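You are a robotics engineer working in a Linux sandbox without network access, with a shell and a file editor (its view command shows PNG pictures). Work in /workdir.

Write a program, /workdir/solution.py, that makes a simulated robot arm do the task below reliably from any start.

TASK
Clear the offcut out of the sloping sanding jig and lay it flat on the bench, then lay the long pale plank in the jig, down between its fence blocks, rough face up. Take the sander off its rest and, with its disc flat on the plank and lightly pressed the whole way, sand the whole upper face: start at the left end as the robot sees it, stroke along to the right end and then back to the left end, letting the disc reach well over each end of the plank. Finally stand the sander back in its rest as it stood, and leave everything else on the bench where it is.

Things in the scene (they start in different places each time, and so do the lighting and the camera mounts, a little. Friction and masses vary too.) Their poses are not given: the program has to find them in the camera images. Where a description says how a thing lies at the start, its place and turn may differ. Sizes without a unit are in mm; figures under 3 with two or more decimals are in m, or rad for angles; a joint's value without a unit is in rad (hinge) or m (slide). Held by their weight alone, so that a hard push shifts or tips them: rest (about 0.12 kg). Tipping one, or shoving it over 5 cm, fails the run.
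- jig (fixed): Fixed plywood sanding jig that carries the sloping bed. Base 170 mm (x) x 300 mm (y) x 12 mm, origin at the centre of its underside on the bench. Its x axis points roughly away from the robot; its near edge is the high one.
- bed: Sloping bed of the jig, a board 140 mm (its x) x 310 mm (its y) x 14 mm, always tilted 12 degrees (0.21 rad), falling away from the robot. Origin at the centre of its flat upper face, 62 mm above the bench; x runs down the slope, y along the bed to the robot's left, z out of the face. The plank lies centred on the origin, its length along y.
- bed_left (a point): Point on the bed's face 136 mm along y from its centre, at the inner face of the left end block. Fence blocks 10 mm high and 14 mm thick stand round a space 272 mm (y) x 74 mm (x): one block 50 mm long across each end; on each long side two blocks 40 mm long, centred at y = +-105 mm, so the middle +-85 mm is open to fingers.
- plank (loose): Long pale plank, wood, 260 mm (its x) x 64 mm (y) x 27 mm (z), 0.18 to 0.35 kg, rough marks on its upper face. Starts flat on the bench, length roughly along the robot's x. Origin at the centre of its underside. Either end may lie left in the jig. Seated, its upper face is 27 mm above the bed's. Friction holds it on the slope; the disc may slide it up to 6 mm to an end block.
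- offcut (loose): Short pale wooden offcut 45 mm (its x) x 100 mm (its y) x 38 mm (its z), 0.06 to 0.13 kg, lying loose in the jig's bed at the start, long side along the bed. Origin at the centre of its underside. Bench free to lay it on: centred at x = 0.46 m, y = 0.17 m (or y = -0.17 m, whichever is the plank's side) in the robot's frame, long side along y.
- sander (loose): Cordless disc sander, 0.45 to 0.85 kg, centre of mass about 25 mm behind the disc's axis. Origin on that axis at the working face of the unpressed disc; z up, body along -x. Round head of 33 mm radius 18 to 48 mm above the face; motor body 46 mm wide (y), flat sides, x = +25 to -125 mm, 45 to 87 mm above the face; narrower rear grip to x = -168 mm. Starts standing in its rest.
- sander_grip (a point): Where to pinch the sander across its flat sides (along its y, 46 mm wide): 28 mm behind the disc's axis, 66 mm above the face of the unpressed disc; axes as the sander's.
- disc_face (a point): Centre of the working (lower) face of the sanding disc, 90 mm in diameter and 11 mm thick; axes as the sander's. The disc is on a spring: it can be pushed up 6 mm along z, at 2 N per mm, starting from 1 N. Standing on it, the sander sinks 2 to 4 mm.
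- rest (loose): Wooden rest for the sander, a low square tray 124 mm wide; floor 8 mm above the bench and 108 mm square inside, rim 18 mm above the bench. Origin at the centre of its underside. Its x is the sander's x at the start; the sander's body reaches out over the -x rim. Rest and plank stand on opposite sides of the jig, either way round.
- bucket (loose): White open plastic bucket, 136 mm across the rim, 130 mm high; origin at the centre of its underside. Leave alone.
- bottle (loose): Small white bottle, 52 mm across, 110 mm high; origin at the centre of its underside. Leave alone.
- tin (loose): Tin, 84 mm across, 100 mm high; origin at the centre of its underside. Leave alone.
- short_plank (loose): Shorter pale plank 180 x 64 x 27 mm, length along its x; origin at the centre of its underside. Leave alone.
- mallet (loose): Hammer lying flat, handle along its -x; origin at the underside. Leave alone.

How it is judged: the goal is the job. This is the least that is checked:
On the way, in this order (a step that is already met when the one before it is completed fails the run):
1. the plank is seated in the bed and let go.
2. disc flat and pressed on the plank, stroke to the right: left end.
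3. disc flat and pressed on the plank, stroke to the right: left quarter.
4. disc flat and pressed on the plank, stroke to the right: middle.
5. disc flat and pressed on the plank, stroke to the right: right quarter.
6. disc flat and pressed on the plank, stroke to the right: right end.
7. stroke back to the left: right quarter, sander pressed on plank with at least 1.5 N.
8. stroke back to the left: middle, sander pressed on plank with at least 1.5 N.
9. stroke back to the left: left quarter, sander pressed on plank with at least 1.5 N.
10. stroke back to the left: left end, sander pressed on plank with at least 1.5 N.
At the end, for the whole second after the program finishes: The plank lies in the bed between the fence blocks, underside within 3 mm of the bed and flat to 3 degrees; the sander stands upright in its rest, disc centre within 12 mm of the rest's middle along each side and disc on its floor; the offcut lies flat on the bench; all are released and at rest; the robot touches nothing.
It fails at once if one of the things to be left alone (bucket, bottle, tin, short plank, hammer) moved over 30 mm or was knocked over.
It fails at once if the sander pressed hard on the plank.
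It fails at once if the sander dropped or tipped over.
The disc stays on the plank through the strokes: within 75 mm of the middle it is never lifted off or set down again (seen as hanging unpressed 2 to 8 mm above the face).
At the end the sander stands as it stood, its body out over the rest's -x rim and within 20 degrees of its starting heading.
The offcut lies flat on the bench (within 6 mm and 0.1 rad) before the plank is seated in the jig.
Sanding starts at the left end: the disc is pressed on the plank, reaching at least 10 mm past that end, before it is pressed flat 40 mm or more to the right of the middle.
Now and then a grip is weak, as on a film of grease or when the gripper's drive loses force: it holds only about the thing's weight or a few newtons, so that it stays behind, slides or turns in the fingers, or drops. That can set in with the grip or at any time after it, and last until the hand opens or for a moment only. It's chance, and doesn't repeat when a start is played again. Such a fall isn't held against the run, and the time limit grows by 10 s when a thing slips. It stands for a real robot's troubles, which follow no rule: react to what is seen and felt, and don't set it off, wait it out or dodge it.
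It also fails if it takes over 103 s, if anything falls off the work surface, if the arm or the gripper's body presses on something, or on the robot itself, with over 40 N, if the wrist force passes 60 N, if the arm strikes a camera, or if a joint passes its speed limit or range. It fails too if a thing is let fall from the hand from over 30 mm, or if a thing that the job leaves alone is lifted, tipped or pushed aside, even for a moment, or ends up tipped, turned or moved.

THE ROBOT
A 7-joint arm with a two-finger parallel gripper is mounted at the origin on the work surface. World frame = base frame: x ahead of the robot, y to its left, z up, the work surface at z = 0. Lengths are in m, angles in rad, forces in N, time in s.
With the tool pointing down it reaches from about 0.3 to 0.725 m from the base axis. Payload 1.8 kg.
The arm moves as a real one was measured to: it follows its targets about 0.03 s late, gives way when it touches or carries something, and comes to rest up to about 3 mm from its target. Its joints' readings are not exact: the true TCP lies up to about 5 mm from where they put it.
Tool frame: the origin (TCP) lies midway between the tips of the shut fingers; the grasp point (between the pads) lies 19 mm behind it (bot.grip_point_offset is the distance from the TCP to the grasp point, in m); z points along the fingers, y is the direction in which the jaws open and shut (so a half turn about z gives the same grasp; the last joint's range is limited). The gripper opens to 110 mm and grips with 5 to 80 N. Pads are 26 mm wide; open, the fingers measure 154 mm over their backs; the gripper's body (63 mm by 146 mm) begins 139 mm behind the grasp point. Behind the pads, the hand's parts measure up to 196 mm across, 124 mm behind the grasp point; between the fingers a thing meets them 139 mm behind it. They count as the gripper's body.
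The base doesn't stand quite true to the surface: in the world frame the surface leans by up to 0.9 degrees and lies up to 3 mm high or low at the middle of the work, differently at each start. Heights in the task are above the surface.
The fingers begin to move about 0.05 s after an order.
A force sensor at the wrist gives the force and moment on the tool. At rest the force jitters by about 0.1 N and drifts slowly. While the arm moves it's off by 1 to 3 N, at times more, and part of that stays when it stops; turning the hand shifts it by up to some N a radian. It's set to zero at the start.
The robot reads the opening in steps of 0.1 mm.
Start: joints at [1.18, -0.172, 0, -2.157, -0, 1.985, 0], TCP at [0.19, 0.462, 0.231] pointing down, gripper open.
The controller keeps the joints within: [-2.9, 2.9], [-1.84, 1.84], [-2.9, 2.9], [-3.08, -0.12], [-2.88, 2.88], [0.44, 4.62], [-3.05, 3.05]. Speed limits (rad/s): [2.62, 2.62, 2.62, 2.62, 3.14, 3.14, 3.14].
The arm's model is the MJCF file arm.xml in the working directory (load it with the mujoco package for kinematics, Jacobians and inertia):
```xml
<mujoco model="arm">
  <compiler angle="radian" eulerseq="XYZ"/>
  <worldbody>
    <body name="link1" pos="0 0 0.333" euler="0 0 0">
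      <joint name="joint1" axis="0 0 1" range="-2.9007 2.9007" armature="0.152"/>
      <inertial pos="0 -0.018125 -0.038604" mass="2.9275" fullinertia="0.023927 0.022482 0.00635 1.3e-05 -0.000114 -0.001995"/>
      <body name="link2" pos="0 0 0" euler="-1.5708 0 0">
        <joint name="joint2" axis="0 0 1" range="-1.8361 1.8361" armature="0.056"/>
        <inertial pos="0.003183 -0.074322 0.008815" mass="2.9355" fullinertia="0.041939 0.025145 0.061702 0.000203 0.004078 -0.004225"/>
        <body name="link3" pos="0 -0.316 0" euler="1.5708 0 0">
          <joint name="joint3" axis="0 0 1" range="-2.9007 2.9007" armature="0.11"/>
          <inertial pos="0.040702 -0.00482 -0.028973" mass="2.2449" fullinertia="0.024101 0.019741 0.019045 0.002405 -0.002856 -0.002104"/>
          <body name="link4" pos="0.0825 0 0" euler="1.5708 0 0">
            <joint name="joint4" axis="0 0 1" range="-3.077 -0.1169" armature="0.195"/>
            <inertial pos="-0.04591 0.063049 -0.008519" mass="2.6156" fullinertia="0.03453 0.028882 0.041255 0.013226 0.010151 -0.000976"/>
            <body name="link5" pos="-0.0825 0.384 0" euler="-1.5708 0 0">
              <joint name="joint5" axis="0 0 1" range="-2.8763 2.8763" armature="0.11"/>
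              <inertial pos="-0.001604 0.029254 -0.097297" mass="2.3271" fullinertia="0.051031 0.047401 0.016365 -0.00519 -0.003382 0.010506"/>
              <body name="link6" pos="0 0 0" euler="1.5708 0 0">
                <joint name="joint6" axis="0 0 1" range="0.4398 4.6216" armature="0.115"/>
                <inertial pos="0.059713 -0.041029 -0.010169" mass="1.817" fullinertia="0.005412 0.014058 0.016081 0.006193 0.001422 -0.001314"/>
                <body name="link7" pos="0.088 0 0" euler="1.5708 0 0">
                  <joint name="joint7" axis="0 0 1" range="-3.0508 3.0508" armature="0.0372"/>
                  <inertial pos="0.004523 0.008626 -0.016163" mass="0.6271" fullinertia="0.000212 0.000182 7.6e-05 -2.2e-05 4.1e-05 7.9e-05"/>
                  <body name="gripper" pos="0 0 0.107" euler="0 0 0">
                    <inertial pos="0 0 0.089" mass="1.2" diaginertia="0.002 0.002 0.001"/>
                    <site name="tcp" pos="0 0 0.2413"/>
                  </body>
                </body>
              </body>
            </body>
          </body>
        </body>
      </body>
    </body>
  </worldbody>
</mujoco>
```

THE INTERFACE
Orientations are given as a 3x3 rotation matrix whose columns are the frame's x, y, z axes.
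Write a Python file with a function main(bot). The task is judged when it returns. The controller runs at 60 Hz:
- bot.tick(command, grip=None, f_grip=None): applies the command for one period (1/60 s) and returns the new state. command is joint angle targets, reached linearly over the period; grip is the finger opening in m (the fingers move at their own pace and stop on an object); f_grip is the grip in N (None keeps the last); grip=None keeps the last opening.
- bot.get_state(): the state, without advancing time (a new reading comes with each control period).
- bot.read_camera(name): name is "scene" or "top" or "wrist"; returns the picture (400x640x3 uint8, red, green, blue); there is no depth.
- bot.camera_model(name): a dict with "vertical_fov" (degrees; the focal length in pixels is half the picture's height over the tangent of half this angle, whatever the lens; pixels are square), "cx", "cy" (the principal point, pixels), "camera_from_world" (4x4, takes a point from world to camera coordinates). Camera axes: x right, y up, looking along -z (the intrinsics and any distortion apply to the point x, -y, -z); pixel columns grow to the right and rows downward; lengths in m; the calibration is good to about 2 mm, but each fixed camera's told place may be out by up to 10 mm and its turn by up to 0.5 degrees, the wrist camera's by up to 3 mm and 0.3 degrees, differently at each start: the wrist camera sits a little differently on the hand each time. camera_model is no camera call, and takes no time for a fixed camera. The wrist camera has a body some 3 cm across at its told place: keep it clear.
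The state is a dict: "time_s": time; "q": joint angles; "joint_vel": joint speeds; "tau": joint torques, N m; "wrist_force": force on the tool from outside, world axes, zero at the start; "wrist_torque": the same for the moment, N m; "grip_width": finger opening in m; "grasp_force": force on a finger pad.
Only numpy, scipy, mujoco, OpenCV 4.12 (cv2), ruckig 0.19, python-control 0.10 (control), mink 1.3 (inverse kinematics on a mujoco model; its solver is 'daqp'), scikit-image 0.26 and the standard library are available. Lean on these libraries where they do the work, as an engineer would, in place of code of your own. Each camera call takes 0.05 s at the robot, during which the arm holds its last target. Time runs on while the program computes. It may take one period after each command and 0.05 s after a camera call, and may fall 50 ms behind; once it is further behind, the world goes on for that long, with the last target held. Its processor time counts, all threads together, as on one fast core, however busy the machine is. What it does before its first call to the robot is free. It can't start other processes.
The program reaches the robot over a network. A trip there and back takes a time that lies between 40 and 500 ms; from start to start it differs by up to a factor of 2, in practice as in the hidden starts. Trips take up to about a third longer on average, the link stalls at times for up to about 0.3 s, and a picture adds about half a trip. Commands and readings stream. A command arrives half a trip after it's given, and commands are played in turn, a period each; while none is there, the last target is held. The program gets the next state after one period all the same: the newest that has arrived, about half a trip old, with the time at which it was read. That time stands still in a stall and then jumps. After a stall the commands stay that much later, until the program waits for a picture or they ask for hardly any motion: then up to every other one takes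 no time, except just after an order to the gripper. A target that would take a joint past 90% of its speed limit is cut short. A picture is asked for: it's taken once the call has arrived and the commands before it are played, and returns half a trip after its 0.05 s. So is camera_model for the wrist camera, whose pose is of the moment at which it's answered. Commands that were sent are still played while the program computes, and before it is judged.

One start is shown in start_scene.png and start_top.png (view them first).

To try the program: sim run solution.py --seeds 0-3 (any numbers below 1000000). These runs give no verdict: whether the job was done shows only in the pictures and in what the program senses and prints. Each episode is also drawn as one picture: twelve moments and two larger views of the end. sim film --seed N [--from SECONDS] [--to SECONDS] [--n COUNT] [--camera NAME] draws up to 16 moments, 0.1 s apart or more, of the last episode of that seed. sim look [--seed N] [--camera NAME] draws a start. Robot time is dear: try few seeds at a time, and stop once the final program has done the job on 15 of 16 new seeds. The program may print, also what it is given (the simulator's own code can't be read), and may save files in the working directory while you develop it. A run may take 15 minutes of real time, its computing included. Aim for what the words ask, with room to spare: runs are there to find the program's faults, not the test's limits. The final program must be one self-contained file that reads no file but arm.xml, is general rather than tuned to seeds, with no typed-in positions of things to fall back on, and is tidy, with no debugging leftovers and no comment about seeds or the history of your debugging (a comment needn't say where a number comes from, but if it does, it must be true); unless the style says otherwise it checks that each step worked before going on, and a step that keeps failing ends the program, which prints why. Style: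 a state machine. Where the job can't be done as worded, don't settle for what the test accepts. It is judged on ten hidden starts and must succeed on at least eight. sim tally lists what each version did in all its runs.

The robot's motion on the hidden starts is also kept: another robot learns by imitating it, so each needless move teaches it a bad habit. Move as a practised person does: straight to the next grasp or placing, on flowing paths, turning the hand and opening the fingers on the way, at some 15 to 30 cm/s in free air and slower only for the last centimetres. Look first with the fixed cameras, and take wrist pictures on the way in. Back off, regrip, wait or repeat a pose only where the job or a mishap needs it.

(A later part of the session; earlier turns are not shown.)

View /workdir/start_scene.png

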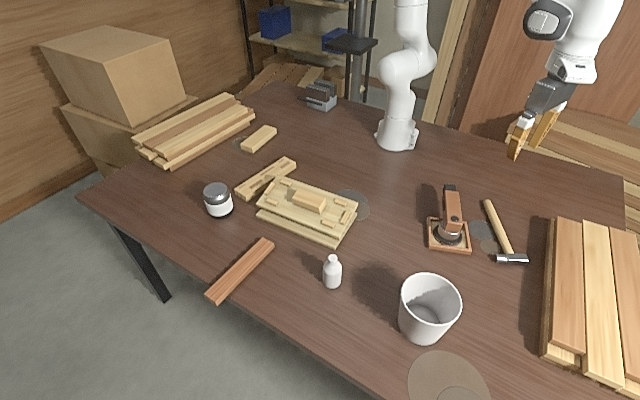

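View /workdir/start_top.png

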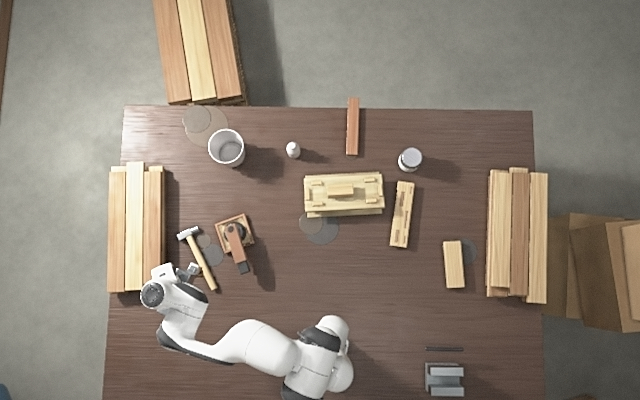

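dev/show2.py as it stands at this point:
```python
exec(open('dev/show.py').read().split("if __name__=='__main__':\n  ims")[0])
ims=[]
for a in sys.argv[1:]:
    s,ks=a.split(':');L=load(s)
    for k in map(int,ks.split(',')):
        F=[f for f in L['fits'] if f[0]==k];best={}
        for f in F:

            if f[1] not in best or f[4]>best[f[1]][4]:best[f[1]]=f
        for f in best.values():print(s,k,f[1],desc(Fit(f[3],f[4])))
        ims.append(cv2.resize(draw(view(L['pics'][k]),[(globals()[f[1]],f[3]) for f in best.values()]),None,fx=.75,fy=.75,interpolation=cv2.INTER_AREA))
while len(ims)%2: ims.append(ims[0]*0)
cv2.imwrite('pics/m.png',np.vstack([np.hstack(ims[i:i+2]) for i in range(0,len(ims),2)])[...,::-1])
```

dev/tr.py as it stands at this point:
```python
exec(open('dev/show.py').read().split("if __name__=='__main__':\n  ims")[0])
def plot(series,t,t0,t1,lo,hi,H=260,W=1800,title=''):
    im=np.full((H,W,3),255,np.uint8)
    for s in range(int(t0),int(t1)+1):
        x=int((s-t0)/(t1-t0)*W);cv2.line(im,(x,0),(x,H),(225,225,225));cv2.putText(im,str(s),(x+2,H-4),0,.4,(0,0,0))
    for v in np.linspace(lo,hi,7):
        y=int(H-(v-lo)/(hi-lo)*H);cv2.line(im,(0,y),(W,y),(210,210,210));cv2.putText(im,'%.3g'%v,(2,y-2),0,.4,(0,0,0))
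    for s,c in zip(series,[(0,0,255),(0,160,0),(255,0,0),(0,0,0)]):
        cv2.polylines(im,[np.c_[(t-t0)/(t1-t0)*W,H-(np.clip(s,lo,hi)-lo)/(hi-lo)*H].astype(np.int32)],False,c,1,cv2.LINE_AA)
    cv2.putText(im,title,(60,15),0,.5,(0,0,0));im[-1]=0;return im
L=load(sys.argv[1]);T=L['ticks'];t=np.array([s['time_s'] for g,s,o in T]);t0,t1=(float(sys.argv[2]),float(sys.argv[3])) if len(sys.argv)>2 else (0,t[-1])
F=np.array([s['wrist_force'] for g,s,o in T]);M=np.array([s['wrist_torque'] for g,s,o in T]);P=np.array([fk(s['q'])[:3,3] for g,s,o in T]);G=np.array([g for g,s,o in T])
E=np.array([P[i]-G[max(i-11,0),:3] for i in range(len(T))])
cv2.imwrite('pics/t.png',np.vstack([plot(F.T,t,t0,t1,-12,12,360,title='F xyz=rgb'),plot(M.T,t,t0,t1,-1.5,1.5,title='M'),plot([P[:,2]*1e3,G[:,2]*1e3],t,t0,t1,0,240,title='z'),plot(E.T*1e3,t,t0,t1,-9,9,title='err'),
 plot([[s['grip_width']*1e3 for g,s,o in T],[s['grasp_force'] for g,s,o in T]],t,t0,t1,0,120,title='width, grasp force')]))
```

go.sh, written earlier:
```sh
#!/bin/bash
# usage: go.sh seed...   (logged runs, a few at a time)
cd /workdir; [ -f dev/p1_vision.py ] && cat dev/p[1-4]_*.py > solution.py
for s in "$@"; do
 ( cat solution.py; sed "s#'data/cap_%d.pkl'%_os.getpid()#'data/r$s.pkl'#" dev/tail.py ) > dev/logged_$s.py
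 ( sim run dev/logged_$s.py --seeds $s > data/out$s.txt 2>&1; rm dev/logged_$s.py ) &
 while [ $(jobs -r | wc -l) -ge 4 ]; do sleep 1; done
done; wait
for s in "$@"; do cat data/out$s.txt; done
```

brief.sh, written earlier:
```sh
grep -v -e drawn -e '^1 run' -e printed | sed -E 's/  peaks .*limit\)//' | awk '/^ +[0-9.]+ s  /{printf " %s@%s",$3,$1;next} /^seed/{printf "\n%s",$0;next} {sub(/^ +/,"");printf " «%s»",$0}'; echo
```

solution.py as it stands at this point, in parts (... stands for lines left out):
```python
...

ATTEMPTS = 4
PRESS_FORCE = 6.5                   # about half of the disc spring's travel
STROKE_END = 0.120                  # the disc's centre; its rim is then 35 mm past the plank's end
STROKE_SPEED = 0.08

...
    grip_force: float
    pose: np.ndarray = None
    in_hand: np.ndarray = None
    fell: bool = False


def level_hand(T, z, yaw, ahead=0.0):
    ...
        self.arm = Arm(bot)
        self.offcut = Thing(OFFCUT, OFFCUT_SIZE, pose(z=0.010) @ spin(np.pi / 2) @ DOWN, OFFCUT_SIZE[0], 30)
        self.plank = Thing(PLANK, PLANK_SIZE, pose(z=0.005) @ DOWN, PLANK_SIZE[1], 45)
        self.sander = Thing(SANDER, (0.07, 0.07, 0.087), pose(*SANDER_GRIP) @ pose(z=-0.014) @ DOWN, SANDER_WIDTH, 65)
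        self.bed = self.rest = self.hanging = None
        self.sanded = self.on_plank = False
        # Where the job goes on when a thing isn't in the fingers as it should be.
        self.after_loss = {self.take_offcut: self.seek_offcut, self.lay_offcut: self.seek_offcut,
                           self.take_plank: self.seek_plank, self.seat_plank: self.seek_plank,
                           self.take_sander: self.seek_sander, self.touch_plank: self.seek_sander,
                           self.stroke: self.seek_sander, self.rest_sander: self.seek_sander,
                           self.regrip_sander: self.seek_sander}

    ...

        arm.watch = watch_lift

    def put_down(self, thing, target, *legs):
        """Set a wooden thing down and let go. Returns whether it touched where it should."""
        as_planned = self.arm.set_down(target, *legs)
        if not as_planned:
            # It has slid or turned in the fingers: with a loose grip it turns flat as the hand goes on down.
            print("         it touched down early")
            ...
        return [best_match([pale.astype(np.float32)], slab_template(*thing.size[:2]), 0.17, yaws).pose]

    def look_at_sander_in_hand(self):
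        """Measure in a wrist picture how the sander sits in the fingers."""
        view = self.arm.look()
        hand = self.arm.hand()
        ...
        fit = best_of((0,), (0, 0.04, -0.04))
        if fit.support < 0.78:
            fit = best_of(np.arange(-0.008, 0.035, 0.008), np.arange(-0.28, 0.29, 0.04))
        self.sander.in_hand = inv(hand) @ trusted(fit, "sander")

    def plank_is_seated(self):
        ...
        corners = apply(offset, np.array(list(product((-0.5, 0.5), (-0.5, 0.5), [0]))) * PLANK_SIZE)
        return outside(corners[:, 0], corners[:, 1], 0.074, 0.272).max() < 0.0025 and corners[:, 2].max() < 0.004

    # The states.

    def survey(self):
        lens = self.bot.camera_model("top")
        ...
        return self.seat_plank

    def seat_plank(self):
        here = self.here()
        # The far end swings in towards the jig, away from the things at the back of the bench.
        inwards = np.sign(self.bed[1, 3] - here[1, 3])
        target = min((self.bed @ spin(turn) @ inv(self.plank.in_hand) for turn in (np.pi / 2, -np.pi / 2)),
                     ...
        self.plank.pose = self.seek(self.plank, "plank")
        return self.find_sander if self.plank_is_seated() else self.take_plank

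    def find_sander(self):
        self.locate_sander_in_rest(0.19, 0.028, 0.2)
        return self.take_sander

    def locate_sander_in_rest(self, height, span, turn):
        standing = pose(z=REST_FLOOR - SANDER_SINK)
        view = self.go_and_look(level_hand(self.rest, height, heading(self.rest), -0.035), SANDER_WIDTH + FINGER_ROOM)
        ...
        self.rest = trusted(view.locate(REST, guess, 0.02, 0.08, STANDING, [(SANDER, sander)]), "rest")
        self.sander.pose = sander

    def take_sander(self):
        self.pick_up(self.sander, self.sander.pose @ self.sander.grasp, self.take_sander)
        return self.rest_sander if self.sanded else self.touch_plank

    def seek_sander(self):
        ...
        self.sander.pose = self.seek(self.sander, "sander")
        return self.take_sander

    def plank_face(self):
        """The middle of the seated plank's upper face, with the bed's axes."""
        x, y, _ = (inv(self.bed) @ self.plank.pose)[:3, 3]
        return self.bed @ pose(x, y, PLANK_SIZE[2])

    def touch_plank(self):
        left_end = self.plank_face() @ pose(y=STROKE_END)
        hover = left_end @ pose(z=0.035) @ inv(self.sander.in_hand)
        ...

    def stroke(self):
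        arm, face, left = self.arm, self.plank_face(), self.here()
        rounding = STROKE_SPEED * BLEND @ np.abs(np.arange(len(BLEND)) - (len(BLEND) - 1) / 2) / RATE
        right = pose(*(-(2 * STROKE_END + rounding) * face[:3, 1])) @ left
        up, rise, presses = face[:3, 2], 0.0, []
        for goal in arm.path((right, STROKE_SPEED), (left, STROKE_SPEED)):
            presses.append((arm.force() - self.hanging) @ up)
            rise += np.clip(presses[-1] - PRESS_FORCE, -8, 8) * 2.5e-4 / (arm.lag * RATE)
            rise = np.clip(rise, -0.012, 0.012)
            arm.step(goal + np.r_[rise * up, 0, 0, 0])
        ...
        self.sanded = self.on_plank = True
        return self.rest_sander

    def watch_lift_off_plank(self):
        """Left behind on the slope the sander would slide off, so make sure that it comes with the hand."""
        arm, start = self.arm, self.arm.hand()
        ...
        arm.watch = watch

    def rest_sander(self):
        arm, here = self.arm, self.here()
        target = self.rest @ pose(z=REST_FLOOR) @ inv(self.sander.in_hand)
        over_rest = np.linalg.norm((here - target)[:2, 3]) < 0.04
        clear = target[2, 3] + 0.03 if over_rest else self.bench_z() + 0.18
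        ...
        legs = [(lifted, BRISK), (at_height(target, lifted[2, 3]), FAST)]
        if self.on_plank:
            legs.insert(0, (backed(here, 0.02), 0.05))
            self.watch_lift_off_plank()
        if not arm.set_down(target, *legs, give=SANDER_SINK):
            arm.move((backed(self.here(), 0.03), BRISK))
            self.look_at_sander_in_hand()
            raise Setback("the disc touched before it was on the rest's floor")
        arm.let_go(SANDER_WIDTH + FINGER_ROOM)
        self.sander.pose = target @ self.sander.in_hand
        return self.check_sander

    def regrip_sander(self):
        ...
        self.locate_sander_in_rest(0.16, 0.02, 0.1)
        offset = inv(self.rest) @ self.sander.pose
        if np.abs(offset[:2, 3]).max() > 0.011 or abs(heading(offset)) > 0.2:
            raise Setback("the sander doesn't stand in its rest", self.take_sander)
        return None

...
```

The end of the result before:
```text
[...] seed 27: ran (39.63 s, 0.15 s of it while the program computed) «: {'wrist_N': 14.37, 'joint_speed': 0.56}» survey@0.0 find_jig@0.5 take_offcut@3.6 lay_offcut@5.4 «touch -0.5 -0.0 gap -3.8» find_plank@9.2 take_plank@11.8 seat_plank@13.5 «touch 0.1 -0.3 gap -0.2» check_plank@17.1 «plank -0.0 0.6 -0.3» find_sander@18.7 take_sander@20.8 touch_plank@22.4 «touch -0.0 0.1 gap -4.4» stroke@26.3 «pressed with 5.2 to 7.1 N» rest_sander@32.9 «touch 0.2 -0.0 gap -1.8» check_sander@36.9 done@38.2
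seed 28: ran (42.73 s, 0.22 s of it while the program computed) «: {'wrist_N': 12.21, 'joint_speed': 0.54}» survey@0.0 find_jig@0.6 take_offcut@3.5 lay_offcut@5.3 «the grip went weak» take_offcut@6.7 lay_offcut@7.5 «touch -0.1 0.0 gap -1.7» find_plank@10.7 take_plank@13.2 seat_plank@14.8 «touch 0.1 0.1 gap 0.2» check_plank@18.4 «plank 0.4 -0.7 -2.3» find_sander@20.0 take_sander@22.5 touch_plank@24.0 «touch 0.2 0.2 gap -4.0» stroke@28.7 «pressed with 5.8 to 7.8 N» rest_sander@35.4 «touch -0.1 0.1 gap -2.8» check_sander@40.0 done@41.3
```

```bash
cd /workdir; python - <<'E'
import pickle
L=pickle.load(open(f'data/r25.pkl','rb'))
print([(k,round(p['state']['time_s'],1)) for k,p in enumerate(L['pics']) if 'state' in p])
E
python dev/show2.py 25:8,9; python dev/tr.py 25 35 52
```

View /workdir/pics/m.png

View /workdir/pics/t.png

```text
[(2, 3.5), (3, 13.3), (4, 19.1), (5, 26.4), (6, 28.7), (7, 35.8), (8, 49.0), (9, 51.3), (10, 53.4), (11, 55.6)]
25 8 SANDER [ 477.17 -361.68   53.58] [ -0.04  16.77 -17.87] sup 0.45
25 9 SANDER [ 472.22 -357.83   47.28] [  0.08  16.15 -17.84] sup 0.51
```

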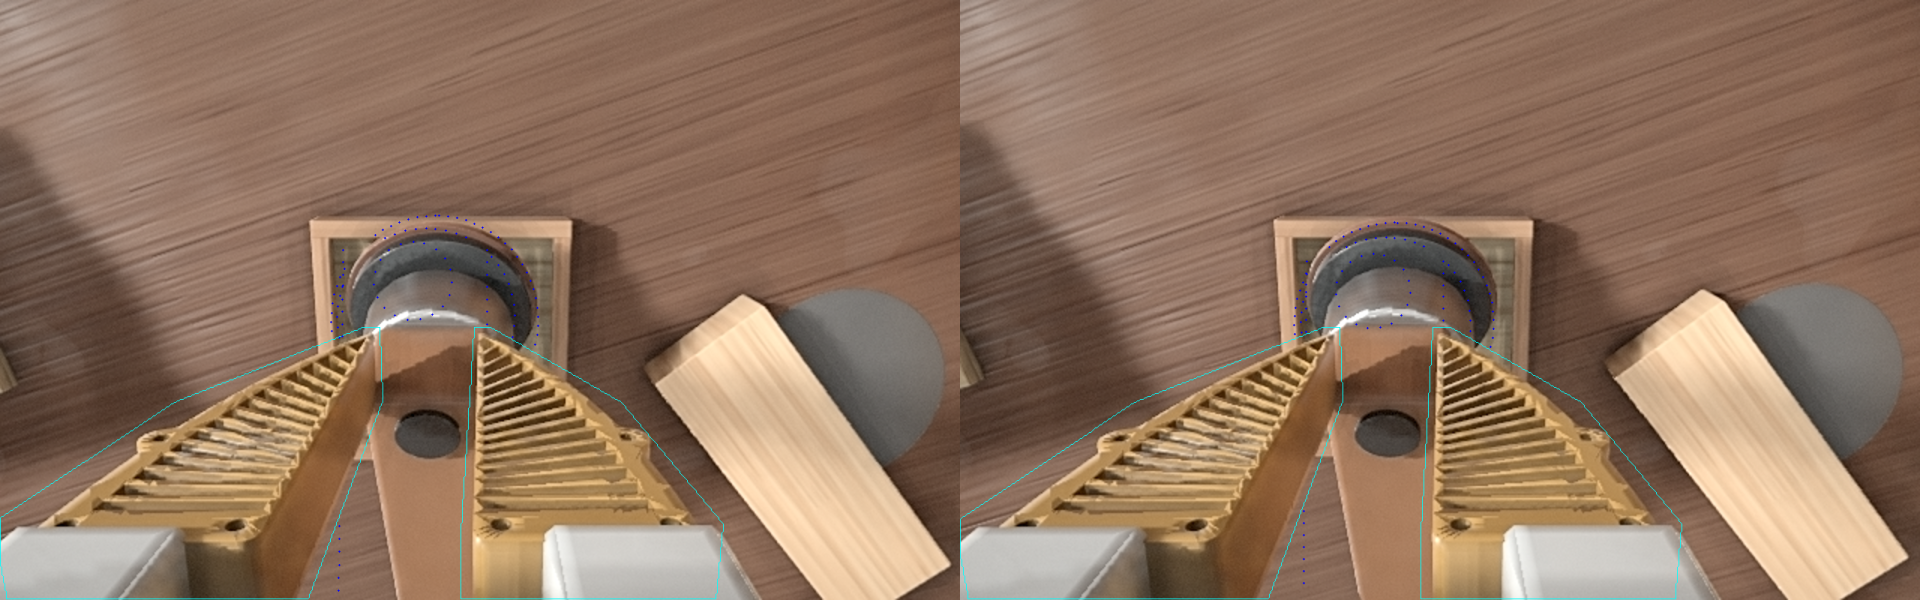

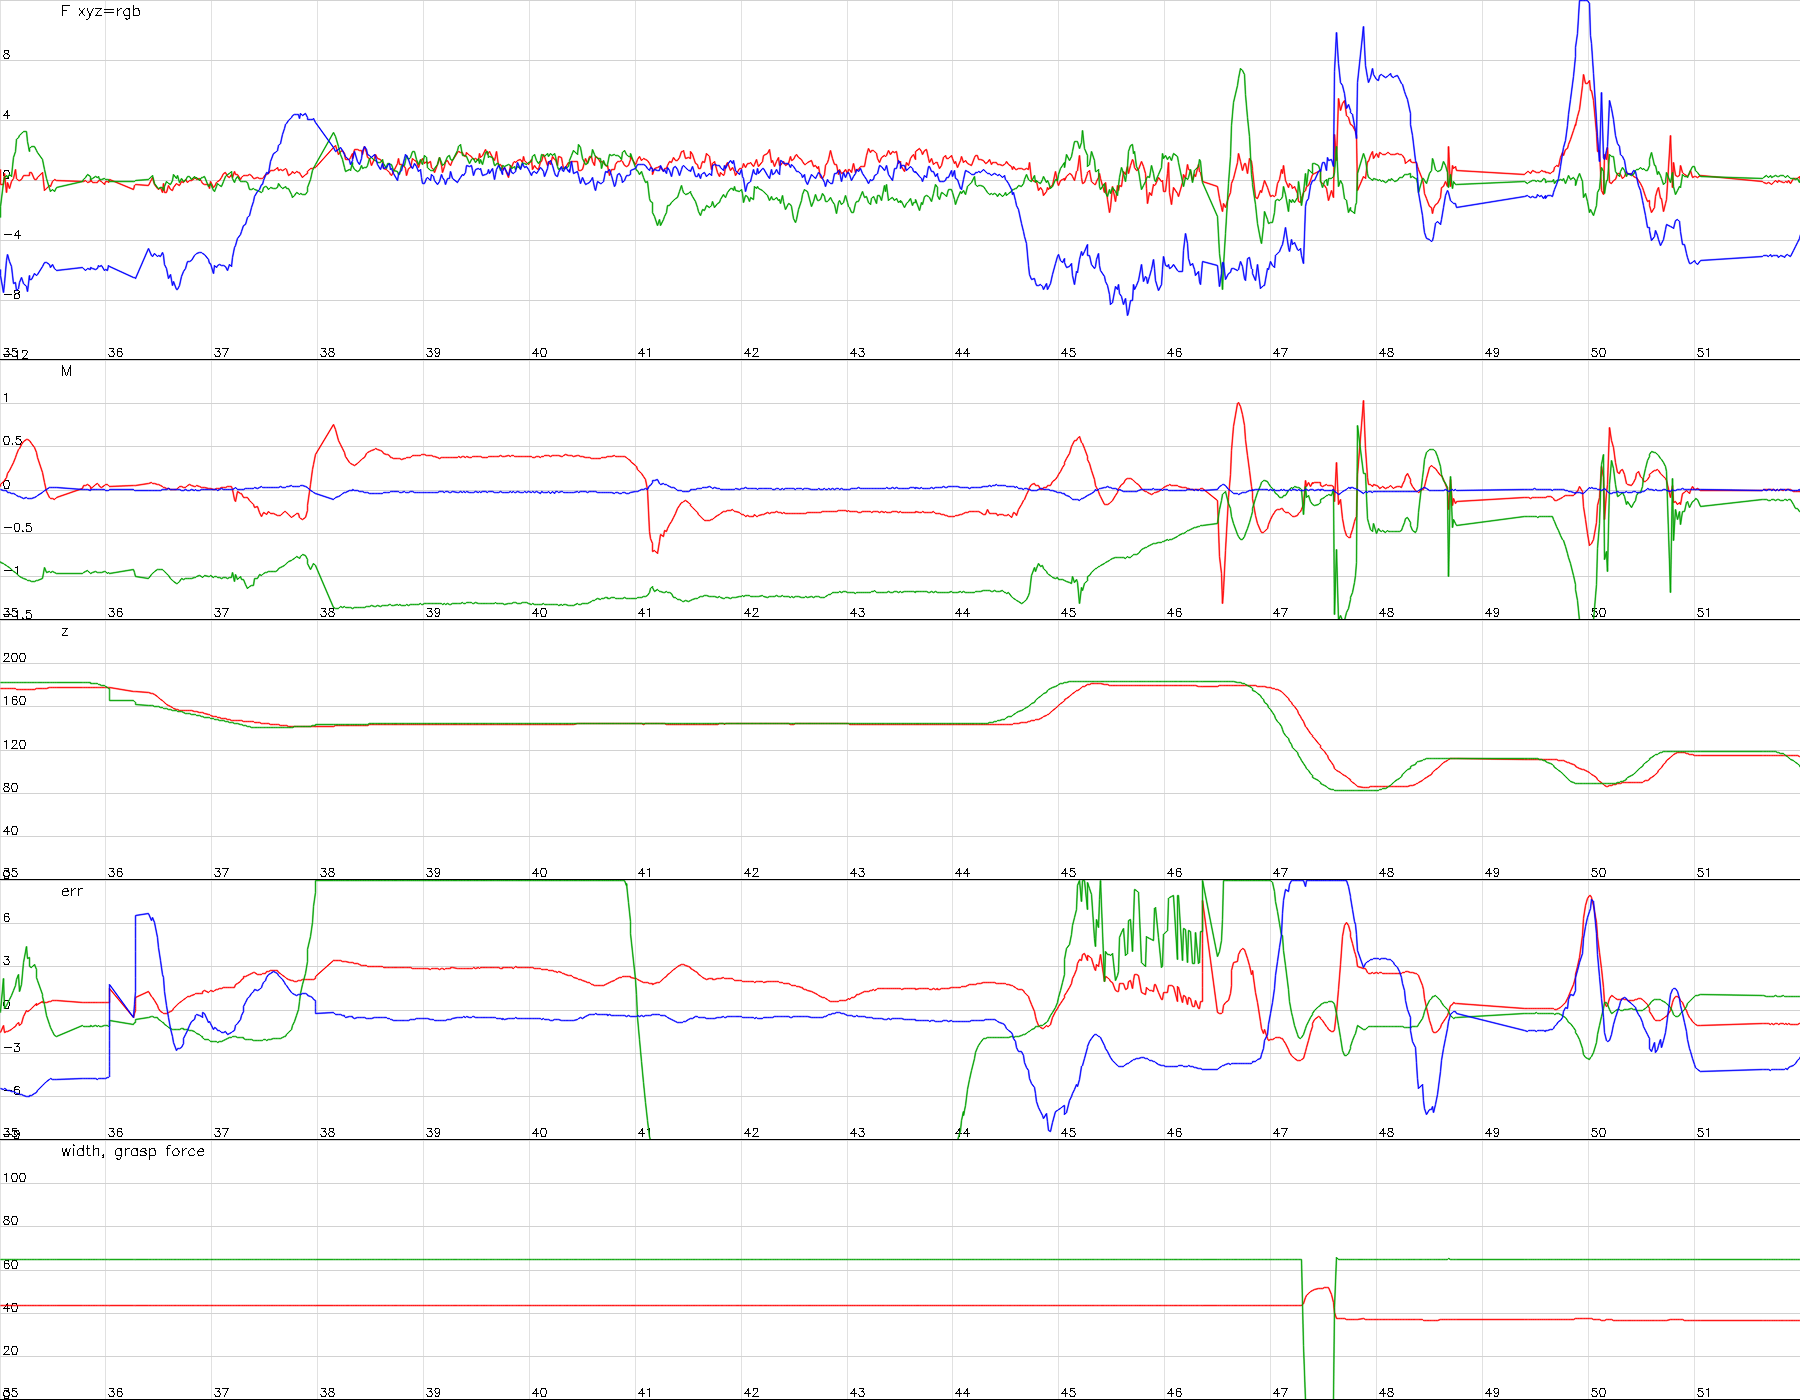

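```bash
cd /workdir; python - <<'E'
s=open('solution.py').read()
def R(a,b):
    global s
    assert s.count(a)==1,(s.count(a),a);s=s.replace(a,b)
R('''def put_down(self, thing, target, *legs):
        """Set a wooden thing down''','''def put_down(self, thing, target, *legs, give=0.0):
        """Set a thing down''')
R("self.arm.set_down(target, *legs)\n","self.arm.set_down(target, *legs, give=give)\n")
a=s.index("        if not arm.set_down(target, *legs, give=SANDER_SINK):");b=s.index("        return self.check_sander")
s=s[:a]+"        self.put_down(self.sander, target, *legs, give=SANDER_SINK)\n"+s[b:]
R("        arm, here = self.arm, self.here()\n        target = self.rest","        here = self.here()\n        target = self.rest")
R('inv(hand) @ trusted(fit, "sander")','inv(hand) @ trusted(fit, "sander", self.rest_sander)')
R('"""Measure in a wrist picture how the sander sits in the fingers."""','"""Measure in a wrist picture how the sander sits in the fingers; failing that, it goes to its rest."""')
R("self.take_sander)\n        return None","self.take_sander)\n        return None if self.sanded else self.take_sander")
R("        self.bed = self.rest = self.hanging = None\n        self.sanded = self.on_plank = False\n","""        self.bed = self.rest = None
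        self.hanging = None             # the wrist force with the sander hanging free over the plank
        self.sanded = False
        self.on_plank = False           # the strokes are done and the disc is still on the plank
""")
R("        self.sander = Thing(SANDER, (0.07, 0.07, 0.087), pose(*SANDER_GRIP) @ pose(z=-0.014) @ DOWN, SANDER_WIDTH, 65)\n","""        # The pads are 5 mm above the grip point, so that the fingertips clear the sander's head.
        sander_grasp = pose(*SANDER_GRIP) @ pose(z=0.005 - bot.grip_point_offset) @ DOWN
        self.sander = Thing(SANDER, (0.07, 0.07, 0.087), sander_grasp, SANDER_WIDTH, 65)
""")
R("        rounding = STROKE_SPEED","        # Rounding the turn at the right end cuts it short by this much.\n        rounding = STROKE_SPEED")
R("            rise += np.clip(presses[-1] - PRESS_FORCE, -8, 8) * 2.5e-4 / (arm.lag * RATE)","            rise += PRESS_GAIN * np.clip(presses[-1] - PRESS_FORCE, -8, 8) / (arm.lag * RATE)")
R("STROKE_END =","PRESS_GAIN = 2.5e-4                 # the hand's rise per newton too much, in one delay of the link\nSTROKE_END =")
R("    fell: bool = False\n","    fell: bool = False      # it has had to be sought, so it is approached with more care\n")
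R('''    def find_sander(self):
        self.locate_sander_in_rest(0.19, 0.028, 0.2)
        return self.take_sander

''','')
a=s.index("    def locate_sander_in_rest");b=s.index("    def take_sander")
blk=s[a:b];s=s[:a]+'''    def find_sander(self):
        self.locate_sander_in_rest(0.19, 0.028, 0.2)
        return self.take_sander

'''+s[b:]
mv=[blk]
for n,nx in (("plank_face","touch_plank"),("watch_lift_off_plank","rest_sander")):
    a=s.index("    def "+n);b=s.index("    def "+nx);mv.append(s[a:b]);s=s[:a]+s[b:]
R("    # The states.\n","".join(mv)+"    # The states.\n")
open('solution.py','w').write(s)
E
awk 'length>120{print FILENAME": "FNR}' solution.py; wc -l solution.py; sed -n 1,420p solution.py
rm dev/inj*; echo "INJECT=[('rest_sander',2.9,'drop',.25)]" > dev/inj25.py; dev/go.sh 25 | bash dev/brief.sh; rm dev/inj*
```

```text
1130 solution.py
"""Sand a plank in a sloping jig: clear the jig, seat the plank, sand it, put the sander back.

The top camera finds the things roughly. A wrist picture on the way in to each grasp or
placing is then fitted with the thing's edge model, and the wrist force gives the last
millimetres of height. The job is a state machine (class Job). Units are m, rad, N and s,
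and poses are 4x4 matrices.
"""
from collections import Counter, deque
from dataclasses import dataclass
from itertools import product

import cv2
import mink
import mujoco
import numpy as np
from scipy.optimize import linprog

cv2.setNumThreads(1)


# ---------------------------------------------------------------- poses

def pose(x=0.0, y=0.0, z=0.0, turn=(0.0, 0.0, 0.0)):
    """A pose from a position and a rotation vector."""
    T = np.eye(4)
    T[:3, :3] = cv2.Rodrigues(np.array(turn, float))[0]
    T[:3, 3] = x, y, z
    return T


def spin(yaw):
    return pose(turn=(0, 0, yaw))


def apply(T, points):
    return np.asarray(points) @ T[:3, :3].T + T[:3, 3]


def heading(T):
    return np.arctan2(T[1, 0], T[0, 0])


def wrap(angle):
    return (angle + np.pi) % (2 * np.pi) - np.pi


def tilt(T):
    """The angle between a pose's z axis and the z axis of the frame it is given in."""
    return np.arccos(np.clip(T[2, 2], -1, 1))


inv = np.linalg.inv
DOWN = pose(turn=(np.pi, 0, 0))


# ---------------------------------------------------------------- the things

class Shape:
    """Points along the edges of boxes, the upper rims of upright cylinders and loose lines.

    A box is (pose of its centre, size, weight), a rim is (x, height, radius, weight) and a line
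    is (start, end). The weight says how much the edges count in a fit.
    """

    def __init__(self, boxes=(), rims=(), lines=(), spacing=0.006):
        self.boxes = [(inv(T), np.array(size) / 2) for T, size, _ in boxes]
        rows = []
        for T, size, weight in boxes:
            half, axes = np.array(size) / 2, T[:3, :3].T
            for k, si, sj in product(range(3), (-1, 1), (-1, 1)):
                i, j = (k + 1) % 3, (k + 2) % 3
                n = int(size[k] / spacing)
                middle = T[:3, 3] + si * half[i] * axes[i] + sj * half[j] * axes[j]
                for s in (np.arange(n) - (n - 1) / 2) * spacing:
                    rows.append([*(middle + s * axes[k]), *axes[k], *(si * axes[i]), *(sj * axes[j]), weight])
        for x, z, radius, weight in rims:
            for a in np.arange(0, 2 * np.pi, spacing / radius):
                c, s = np.cos(a), np.sin(a)
                rows.append([x + radius * c, radius * s, z, -s, c, 0, 0, 0, 1, 0, 0, 1, weight])
        for start, end in np.array(lines):
            length = np.linalg.norm(end - start)
            for point in np.linspace(start, end, int(length / spacing) + 2)[1:-1]:
                rows.append([*point, *(end - start) / length, 0, 0, 1, 0, 0, -1, 1.0])
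        rows = np.array(rows)
        rows = rows[rows[:, 12] > 0]
        self.points, self.tangents, self.face_a, self.face_b = np.split(rows[:, :12], 4, axis=1)
        self.weights = rows[:, 12]

    def clear_share(self, starts, ends):
        """How much of each ray is run before it enters a box (all in the shape's frame)."""
        share = np.ones(len(ends))
        for to_box, half in self.boxes:
            start = apply(to_box, starts)
            ray = apply(to_box, ends) - start + 1e-12
            a, b = (3e-4 - half - start) / ray, (half - 3e-4 - start) / ray
            enter, leave = np.minimum(a, b).max(1), np.maximum(a, b).min(1)
            share = np.where(enter < leave, np.minimum(share, enter), share)
        return share


def block(x, y, z0, size, weight=1.0):
    """A box whose underside is centred on (x, y, z0)."""
    return pose(x, y, z0 + size[2] / 2), size, weight


def rectangle(x, y, length, width, z):
    """The four sides of a level rectangle."""
    corners = [(x + a * length / 2, y + b * width / 2, z) for a, b in ((1, 1), (-1, 1), (-1, -1), (1, -1))]
    return list(zip(corners, corners[1:] + corners[:1]))


BED_SLOPE = np.radians(12)
BED_IN_JIG = pose(z=0.062, turn=(0, BED_SLOPE, 0))
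PLANK_SIZE = (0.260, 0.064, 0.027)
OFFCUT_SIZE = (0.045, 0.100, 0.038)
OFFCUT_SPOT = (0.46, 0.17)          # the free bench named in the task, on the plank's side
SANDER_WIDTH = 0.046
SANDER_GRIP = (-0.028, 0.0, 0.066)
REST_FLOOR = 0.008
SANDER_SINK = 0.003                 # how far the disc's spring gives under the sander's weight

BED = Shape([block(0, 0, -0.014, (0.140, 0.310, 0.014)),
             (inv(BED_IN_JIG) @ pose(z=0.006), (0.170, 0.300, 0.012), 0.5)]
            + [block(0, s * 0.143, 0, (0.050, 0.014, 0.010)) for s in (-1, 1)]
            + [block(a * 0.044, b * 0.105, 0, (0.014, 0.040, 0.010)) for a in (-1, 1) for b in (-1, 1)])
ROUGH_MARKS = [(-0.090, 0.012, 0.050, 0.014), (0.060, 0.010, 0.060, 0.016), (-0.020, -0.015, 0.070, 0.010),
               (-0.100, -0.020, 0.030, 0.006), (0.100, -0.020, 0.030, 0.008)]      # x, y, length, width
PLANK = Shape([block(0, 0, 0, PLANK_SIZE)], spacing=0.004,
              lines=[side for mark in ROUGH_MARKS for side in rectangle(*mark, PLANK_SIZE[2])])
OFFCUT = Shape([block(0, 0, 0, OFFCUT_SIZE)], spacing=0.003)
SANDER = Shape([block(-0.050, 0, 0.048, (0.148, 0.045, 0.038), 0),
                block(-0.1465, 0, 0.053, (0.043, 0.0372, 0.026), 0.5)],
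               lines=rectangle(-0.050, 0, 0.148, 0.0454, 0.086)[:3],
               rims=[(0, 0.008, 0.0448, 1.0), (0, 0.048, 0.033, 0.5), (0.010, 0.091, 0.012, 2.0)], spacing=0.004)
REST = Shape([block(s * 0.058, 0, 0, (0.008, 0.124, 0.018)) for s in (-1, 1)]
             + [block(0, s * 0.058, 0, (0.124, 0.008, 0.018)) for s in (-1, 1)], spacing=0.005)


def finger_outline(opening):
    """The fingers' outline as the wrist camera sees it, in the tool frame (measured in its pictures)."""
    y = opening / 2 - 0.0004
    lines = np.array([((0.0124, y, -0.0037), (-0.0124, y, -0.0037)),
                      ((-0.0124, y, -0.0037), (-0.0124, y, -0.05)),
                      ((0.0124, y + 0.0024, -0.0037), (0.0102, y + 0.0269, -0.04))])
    return Shape(lines=np.vstack([lines, lines * (1, -1, 1)]), spacing=0.002)


def finger_hull(opening, side):
    """Corners of a hull round one finger, in the tool frame."""
    corners = ((0.014, -0.002, -0.002), (0.014, 0.004, -0.002), (0.016, -0.002, -0.13),
               (0.018, 0.04, -0.13), (0.018, 0.034, -0.08))
    return np.array([(a * x, side * (opening / 2 + y), z) for a in (-1, 1) for x, y, z in corners])


# ---------------------------------------------------------------- fitting edge models to a picture

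CLEAR_FIT, FAIR_FIT = 0.8, 0.6


@dataclass
class Fit:
    pose: np.ndarray
    support: float      # the share of the model's visible edges that the picture bears out


def best_fit(fits):
    """The first clear fit, or else the best one."""
    best = None
    for fit in fits:
        if best is None or fit.support > best.support:
            best = fit
        if best.support > CLEAR_FIT:
            break
    return best


class View:
    """A picture with its camera: projects points and fits shapes."""

    def __init__(self, image, lens, camera_pose):
        self.image = image
        self.camera = camera_pose
        self.focal = image.shape[0] / 2 / np.tan(np.radians(lens["vertical_fov"]) / 2)
        self.centre = np.array([lens["cx"], lens["cy"]]) - 0.5
        self.blocked = np.zeros(image.shape[:2], np.uint8)
        # Log brightness, hue and saturation: edges count alike in light and shade, and hue shows no grain.
        mix = np.array([[0.3, 0.59, 0.11], [6, -12, 6], [1.5, 0, -1.5]], np.float32)
        logs = cv2.LUT(image, np.log(np.arange(256, dtype=np.float32) + 25))
        self.features = cv2.GaussianBlur(cv2.transform(logs, mix), (0, 0), 0.7)
        self._tensor = None

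    def project(self, points):
        c = apply(inv(self.camera), points)
        return self.centre + self.focal * c[..., :2] / -c[..., 2:] * (1, -1)

    def colours(self, points):
        """The colours at a 2D array of points; black where the picture doesn't show them."""
        shown = self.image * (1 - self.blocked[..., None])
        return cv2.remap(shown, self.project(points).astype(np.float32), None, cv2.INTER_LINEAR).astype(np.float32)

    def block_out(self, points):
        """Ignore the part of the picture that the hull of these points covers."""
        cv2.fillConvexPoly(self.blocked, cv2.convexHull(self.project(points).astype(np.int32)), 1)

    def visible(self, shape, T, others):
        """Indices of the shape's edge points that are in sight at pose T."""
        eye = apply(inv(T), self.camera[:3, 3])
        to_eye = eye - shape.points
        seen = np.flatnonzero(((to_eye * shape.face_a).sum(1) > 0) | ((to_eye * shape.face_b).sum(1) > 0))
        for other, U in [(shape, T), *others]:
            seen = seen[other.clear_share(apply(inv(U) @ T, eye), apply(inv(U) @ T, shape.points[seen])) == 1]
        u, v = self.project(apply(T, shape.points[seen])).T.astype(int)
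        h, w = self.blocked.shape
        inside = (u > 3) & (u < w - 4) & (v > 3) & (v < h - 4)
        return seen[inside][self.blocked[v[inside], u[inside]] == 0]

    def edges(self, shape, T, seen):
        """Pixels of the edge points, and the edges' normals in the picture."""
        pixels = self.project(apply(T, shape.points[seen]))
        along = self.project(apply(T, shape.points[seen] + 1e-3 * shape.tangents[seen])) - pixels
        along /= np.linalg.norm(along, axis=1, keepdims=True) + 1e-9
        return pixels, along[:, ::-1] * (1, -1)

    def tensor(self):
        """The colour gradient's structure tensor (xx, 2xy, yy) at half size."""
        if self._tensor is None:
            small = cv2.resize(self.features, None, fx=0.5, fy=0.5, interpolation=cv2.INTER_AREA)
            gx, gy = (cv2.Sobel(small, -1, *order, scale=1 / 8) for order in ((1, 0), (0, 1)))
            total = np.ones((1, 3), np.float32)
            self._tensor = cv2.merge([cv2.transform(p, total) for p in (gx * gx, 2 * gx * gy, gy * gy)])
            self._tensor[self.blocked[::2, ::2] > 0] = 0
        return self._tensor

    def search(self, shape, T, span, turn, others=()):
        """The best of a grid of slides (+-span along x and y) and turns of T in its own plane."""
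        seen = self.visible(shape, T, others)
        if len(seen) < 20:
            return T
        seen = seen[::len(seen) // 160 + 1]
        step = 2.4 * np.linalg.norm(T[:3, 3] - self.camera[:3, 3]) / self.focal
        grid = [np.arange(-int(s / step), int(s / step) + 1) * step for s in np.broadcast_to(span, 2)]
        slides = np.array(list(product(*grid)), np.float32)
        turn_step = 1.5 * step / np.abs(shape.points[:, :2]).max()
        best_score, best = -1.0, T
        for yaw in np.arange(-int(turn / turn_step), int(turn / turn_step) + 1) * turn_step:
            U = T @ spin(yaw)
            pixels, n = self.edges(shape, U, seen)
            points = apply(U, shape.points[seen])
            rate = np.stack([self.project(points + 1e-3 * T[:3, k]) - pixels for k in (0, 1)]) * 500
            u, v = (slides @ rate[..., k].astype(np.float32) + (pixels[:, k] / 2 - 0.25).astype(np.float32)
                    for k in (0, 1))
            J = cv2.remap(self.tensor(), u, v, cv2.INTER_LINEAR)
            n = n.astype(np.float32)
            power = np.abs(J[..., 0] * n[:, 0] ** 2 + J[..., 1] * (n[:, 0] * n[:, 1]) + J[..., 2] * n[:, 1] ** 2)
            score = (power / (power + 0.08 ** 2)) @ shape.weights[seen].astype(np.float32)
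            if score.max() > best_score:
                best_score, best = score.max(), T @ pose(*slides[score.argmax()]) @ spin(yaw)
        return best

    def refine(self, shape, T, freedom, others=(), reaches=(5, 3, 2, 2)):
        """Pull the shape's edges onto the picture's by robust least squares.

        freedom is how far T may be out (three slides, three turns, in its own frame);
        reaches are the pixels searched on either side of an edge, round by round.
        """
        seen = self.visible(shape, T, others)
        if len(seen) < 20:
            return Fit(T, 0.0)
        moved, stiffness = np.zeros(6), np.diag(1 / np.square(freedom))
        for reach in reaches:
            pixels, n = self.edges(shape, T, seen)
            offset, strength = self.nearest_edges(pixels, n, reach)
            nudges = [pose(*d[:3], turn=d[3:]) for d in 1e-4 * np.eye(6)]
            J = np.stack([((self.project(apply(T @ D, shape.points[seen])) - pixels) * n).sum(1)
                          for D in nudges], 1) * 1e4
            trust = shape.weights[seen] * strength ** 2 / (strength ** 2 + 0.05 ** 2)
            step = np.zeros(6)
            for _ in range(4):
                w = 0.2 * trust / (1 + ((offset - J @ step) / (0.3 * reach)) ** 2)
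                step = np.linalg.solve((J.T * w) @ J + stiffness, (J.T * w) @ offset - stiffness @ moved)
            moved += step
            T = T @ pose(*step[:3], turn=step[3:])
        offset, strength = self.nearest_edges(*self.edges(shape, T, seen), 3)
        # Wood grain mimics the edges that run one way, so those that run the other way count alike.
        borne_out = shape.weights[seen] * ((np.abs(offset) < 1.2) & (strength > 0.035))
        along_x = np.abs(shape.tangents[seen, 0]) > 0.7
        shares = [borne_out[way].sum() / (shape.weights[seen][way].sum() + 1) for way in (along_x, ~along_x)]
        return Fit(T, np.sqrt(np.prod(shares)) * min(1, 5 * len(seen) / len(shape.points)))

    def nearest_edges(self, pixels, normals, reach):
        """Along each normal, the distance to the clearest edge close by, and its strength."""
        s = np.arange(-reach - 1, reach + 1.01, 0.5)
        line = (pixels[:, None] + s[:, None] * normals[:, None]).astype(np.float32)
        along = (normals[:, None, ::-1] * (1, -1)).astype(np.float32)
        profile = np.mean([cv2.remap(self.features, line + k * along, None, cv2.INTER_LINEAR,
                                     borderMode=cv2.BORDER_REPLICATE) for k in (-3, -1, 1, 3)], axis=0)
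        slope = np.linalg.norm(profile[:, 2:] - profile[:, :-2], axis=2)
        before, here, after = slope[:, :-2], slope[:, 1:-1], slope[:, 2:]
        s = s[2:-2]
        merit = here * (here >= before) * (here >= after) * np.exp(-0.5 * (s / reach) ** 2)
        pick = np.arange(len(pixels)), merit.argmax(1)
        shift = 0.25 * (before - after)[pick] / np.minimum((before - 2 * here + after)[pick], -1e-6)
        return s[pick[1]] + np.clip(shift, -0.25, 0.25), here[pick] * (merit[pick] > 0)

    def locate(self, shape, guess, span, turn, freedom, others=(), heights=(0.0, 0.007, -0.007)):
        """Search round a guess and refine, at other heights too and round the best so far, until the fit is clear."""
        def attempt(T, span, turn):
            return self.refine(shape, self.search(shape, T, span, turn, others), freedom, others)

        rough = best_fit(attempt(guess @ pose(z=z), span, turn) for z in heights)
        if rough.support > CLEAR_FIT or len(heights) == 1:
            return rough
        return best_fit([rough] + [attempt(rough.pose @ pose(z=0.6 * z), 0.008, 0.02) for z in heights])


# How far a guess may be out: three slides and three turns in the thing's frame.
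STANDING = (0.02, 0.02, 0.005, 0.008, 0.008, 0.2)       # on the bench
ROCKING = (0.02, 0.02, 0.005, 0.008, 0.03, 0.2)         # the sander, which leans back on its disc
IN_PLANE = (0.02, 0.02, 0.0005, 0.002, 0.002, 0.2)      # on a face that has been measured
LYING = (0.02, 0.02, 0.0015, 0.02, 0.02, 0.2)           # on things whose heights are known
PLACED = (0.02, 0.02, 0.004, 0.03, 0.03, 0.2)           # the plank, which may have caught on a fence block
TUMBLED = (0.02, 0.02, 0.01, 0.05, 0.05, 0.2)           # wherever it came to rest
PINCHED = (0.01, 0.002, 0.01, 0.005, 0.1, 0.005)        # between the fingers


# ---------------------------------------------------------------- finding things in a plan of the bench

CELL = 0.005
PLAN_X, PLAN_Y = np.meshgrid(np.arange(0.10, 0.76, CELL), np.arange(-0.60, 0.60, CELL), indexing="ij")


def plan_of(view, z):
    """The picture laid out on the level plane at height z; black where it shows nothing."""
    return view.colours(np.dstack([PLAN_X, PLAN_Y, np.full_like(PLAN_X, z)]))


def paleness(plan):
    """1 on pale wood, 0 on the bench, on glare and on white things."""
    yellow = plan[..., 1] - plan[..., 2]
    bench, wood = np.percentile(yellow, [50, 96])
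    return np.clip((yellow - bench) / (wood - bench) * 2.5 - 0.75, 0, 1).astype(np.float32)


def local_xy(T, x, y):
    c, s = np.cos(heading(T)), np.sin(heading(T))
    return c * (x - T[0, 3]) + s * (y - T[1, 3]), c * (y - T[1, 3]) - s * (x - T[0, 3])


def outside(x, y, length, width):
    """How far points lie outside a centred rectangle (negative inside it)."""
    return np.maximum(np.abs(x) - length / 2, np.abs(y) - width / 2)


def patch(x, y, length, width):
    return np.clip(0.5 - outside(x, y, length, width) / CELL, 0, 1)


def contrast(high, low, share):
    """A kernel for the mean over one region less a share of the mean over another."""
    return (high / high.sum() - share * low / low.sum()).astype(np.float32)


def slab_template(length, width):
    """A pale rectangle with bare bench round it."""
    def template(x, y):
        core = patch(x, y, length, width)
        return [contrast(core, patch(x, y, length + 0.04, width + 0.04) - core, 0.7)]
    return template


def sander_template(x, y):
    """The sander, as kernels for orange (its body), grey (its rear grip) and wood (its rest)."""
    beside = 1 - patch(x + 0.050, y, 0.150, SANDER_WIDTH + 0.01)
    tray = patch(x, y, 0.124, 0.124) * (np.hypot(x, y) > 0.047) * beside
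    return [contrast(patch(x + 0.065, y, 0.110, 0.040), patch(x + 0.1, y, 0.06, 0.09) * beside, 0.5),
            contrast(patch(x + 0.1465, y, 0.040, 0.030), patch(x + 0.1, y, 0.04, 0.04), 0.5),
            contrast(tray, patch(x, y, 0.160, 0.160) * beside - tray, 0.5)]


def best_match(channels, template, radius, yaws):
    """The level pose at which a template's kernels, one to a channel, all match the plan best."""
    n = int(radius / CELL)
    x, y = np.mgrid[-n:n + 1, -n:n + 1] * CELL
    best = Fit(np.eye(4), -1.0)
    for yaw in yaws:
        parts = [cv2.filter2D(channel, -1, kernel, borderType=cv2.BORDER_CONSTANT)
                 for channel, kernel in zip(channels, template(*local_xy(spin(yaw), x, y)))]
        score = np.prod(np.maximum(parts, 0), axis=0)
        cell = np.unravel_index(score.argmax(), score.shape)
        if score[cell] > best.support:
            best = Fit(pose(PLAN_X[cell], PLAN_Y[cell]) @ spin(yaw), score[cell])
    return Fit(best.pose, best.support ** (1 / len(channels)))


def sander_channels(view, z=0.0):
    """Where the plan shows orange, grey and wood, at the heights they have if the sander stands at z."""
    low, high = plan_of(view, z + 0.015), plan_of(view, z + 0.09)
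    bench = np.median((low[..., 0] - low[..., 2])[low[..., 0] > 0])
    wood, warm = ((plan[..., 0] - plan[..., 2]) / bench for plan in (low, high))
    redder = (high[..., 0] - 2 * high[..., 1] + high[..., 2]) / bench
    return [np.clip(3 * (warm - 1.1), 0, 1) * np.clip(4 * redder + 0.5, 0, 1),
            np.clip(2 * (0.9 - warm), 0, 1) * (high[..., 0] > 0), np.clip(2 * (wood - 1.1), 0, 1)]


def looks_pale(colours):
    """Which of a wrist picture's colours are those of pale wood."""
    red, green, blue = np.moveaxis(np.log(colours + 1), -1, 0)
    return (green - blue > 0.12) & (red - 2 * green + blue < 0.015)


def ground_under(points, scenery):
    """How high the scenery stands above each of some points on the bench."""
    ground = np.zeros(len(points))
    for shape, T in scenery:
        starts, ends = (apply(inv(T), points + (0, 0, z)) for z in (0.2, 0.0))
        ground = np.maximum(ground, 0.2 * (1 - shape.clear_share(starts, ends)))
    return ground


def face_grid(length, width, z=0.0):

seed 25: ran (45.71 s, 0.13 s of it while the program computed) «: {'wrist_N': 18.6, 'joint_speed': 0.47}» survey@0.0 find_jig@0.5 take_offcut@3.6 lay_offcut@5.3 «touch -0.1 0.3 gap 0.1» find_plank@8.8 take_plank@11.2 seat_plank@12.8 «touch -0.1 0.1 gap 2.1» check_plank@16.2 «plank -0.8 -0.2 -2.1» find_sander@17.8 take_sander@20.2 touch_plank@21.7 «touch 0.4 0.1 gap -4.5» stroke@26.5 «pressed with 5.2 to 7.7 N» rest_sander@33.3 «INJECT ('rest_sander', 2.9, 'drop', 0.25)» «it slipped out of the fingers» seek_sander@37.1 take_sander@38.8 rest_sander@41.0 «touch 0.9 -0.7 gap -3.7» check_sander@43.0 done@44.2
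```

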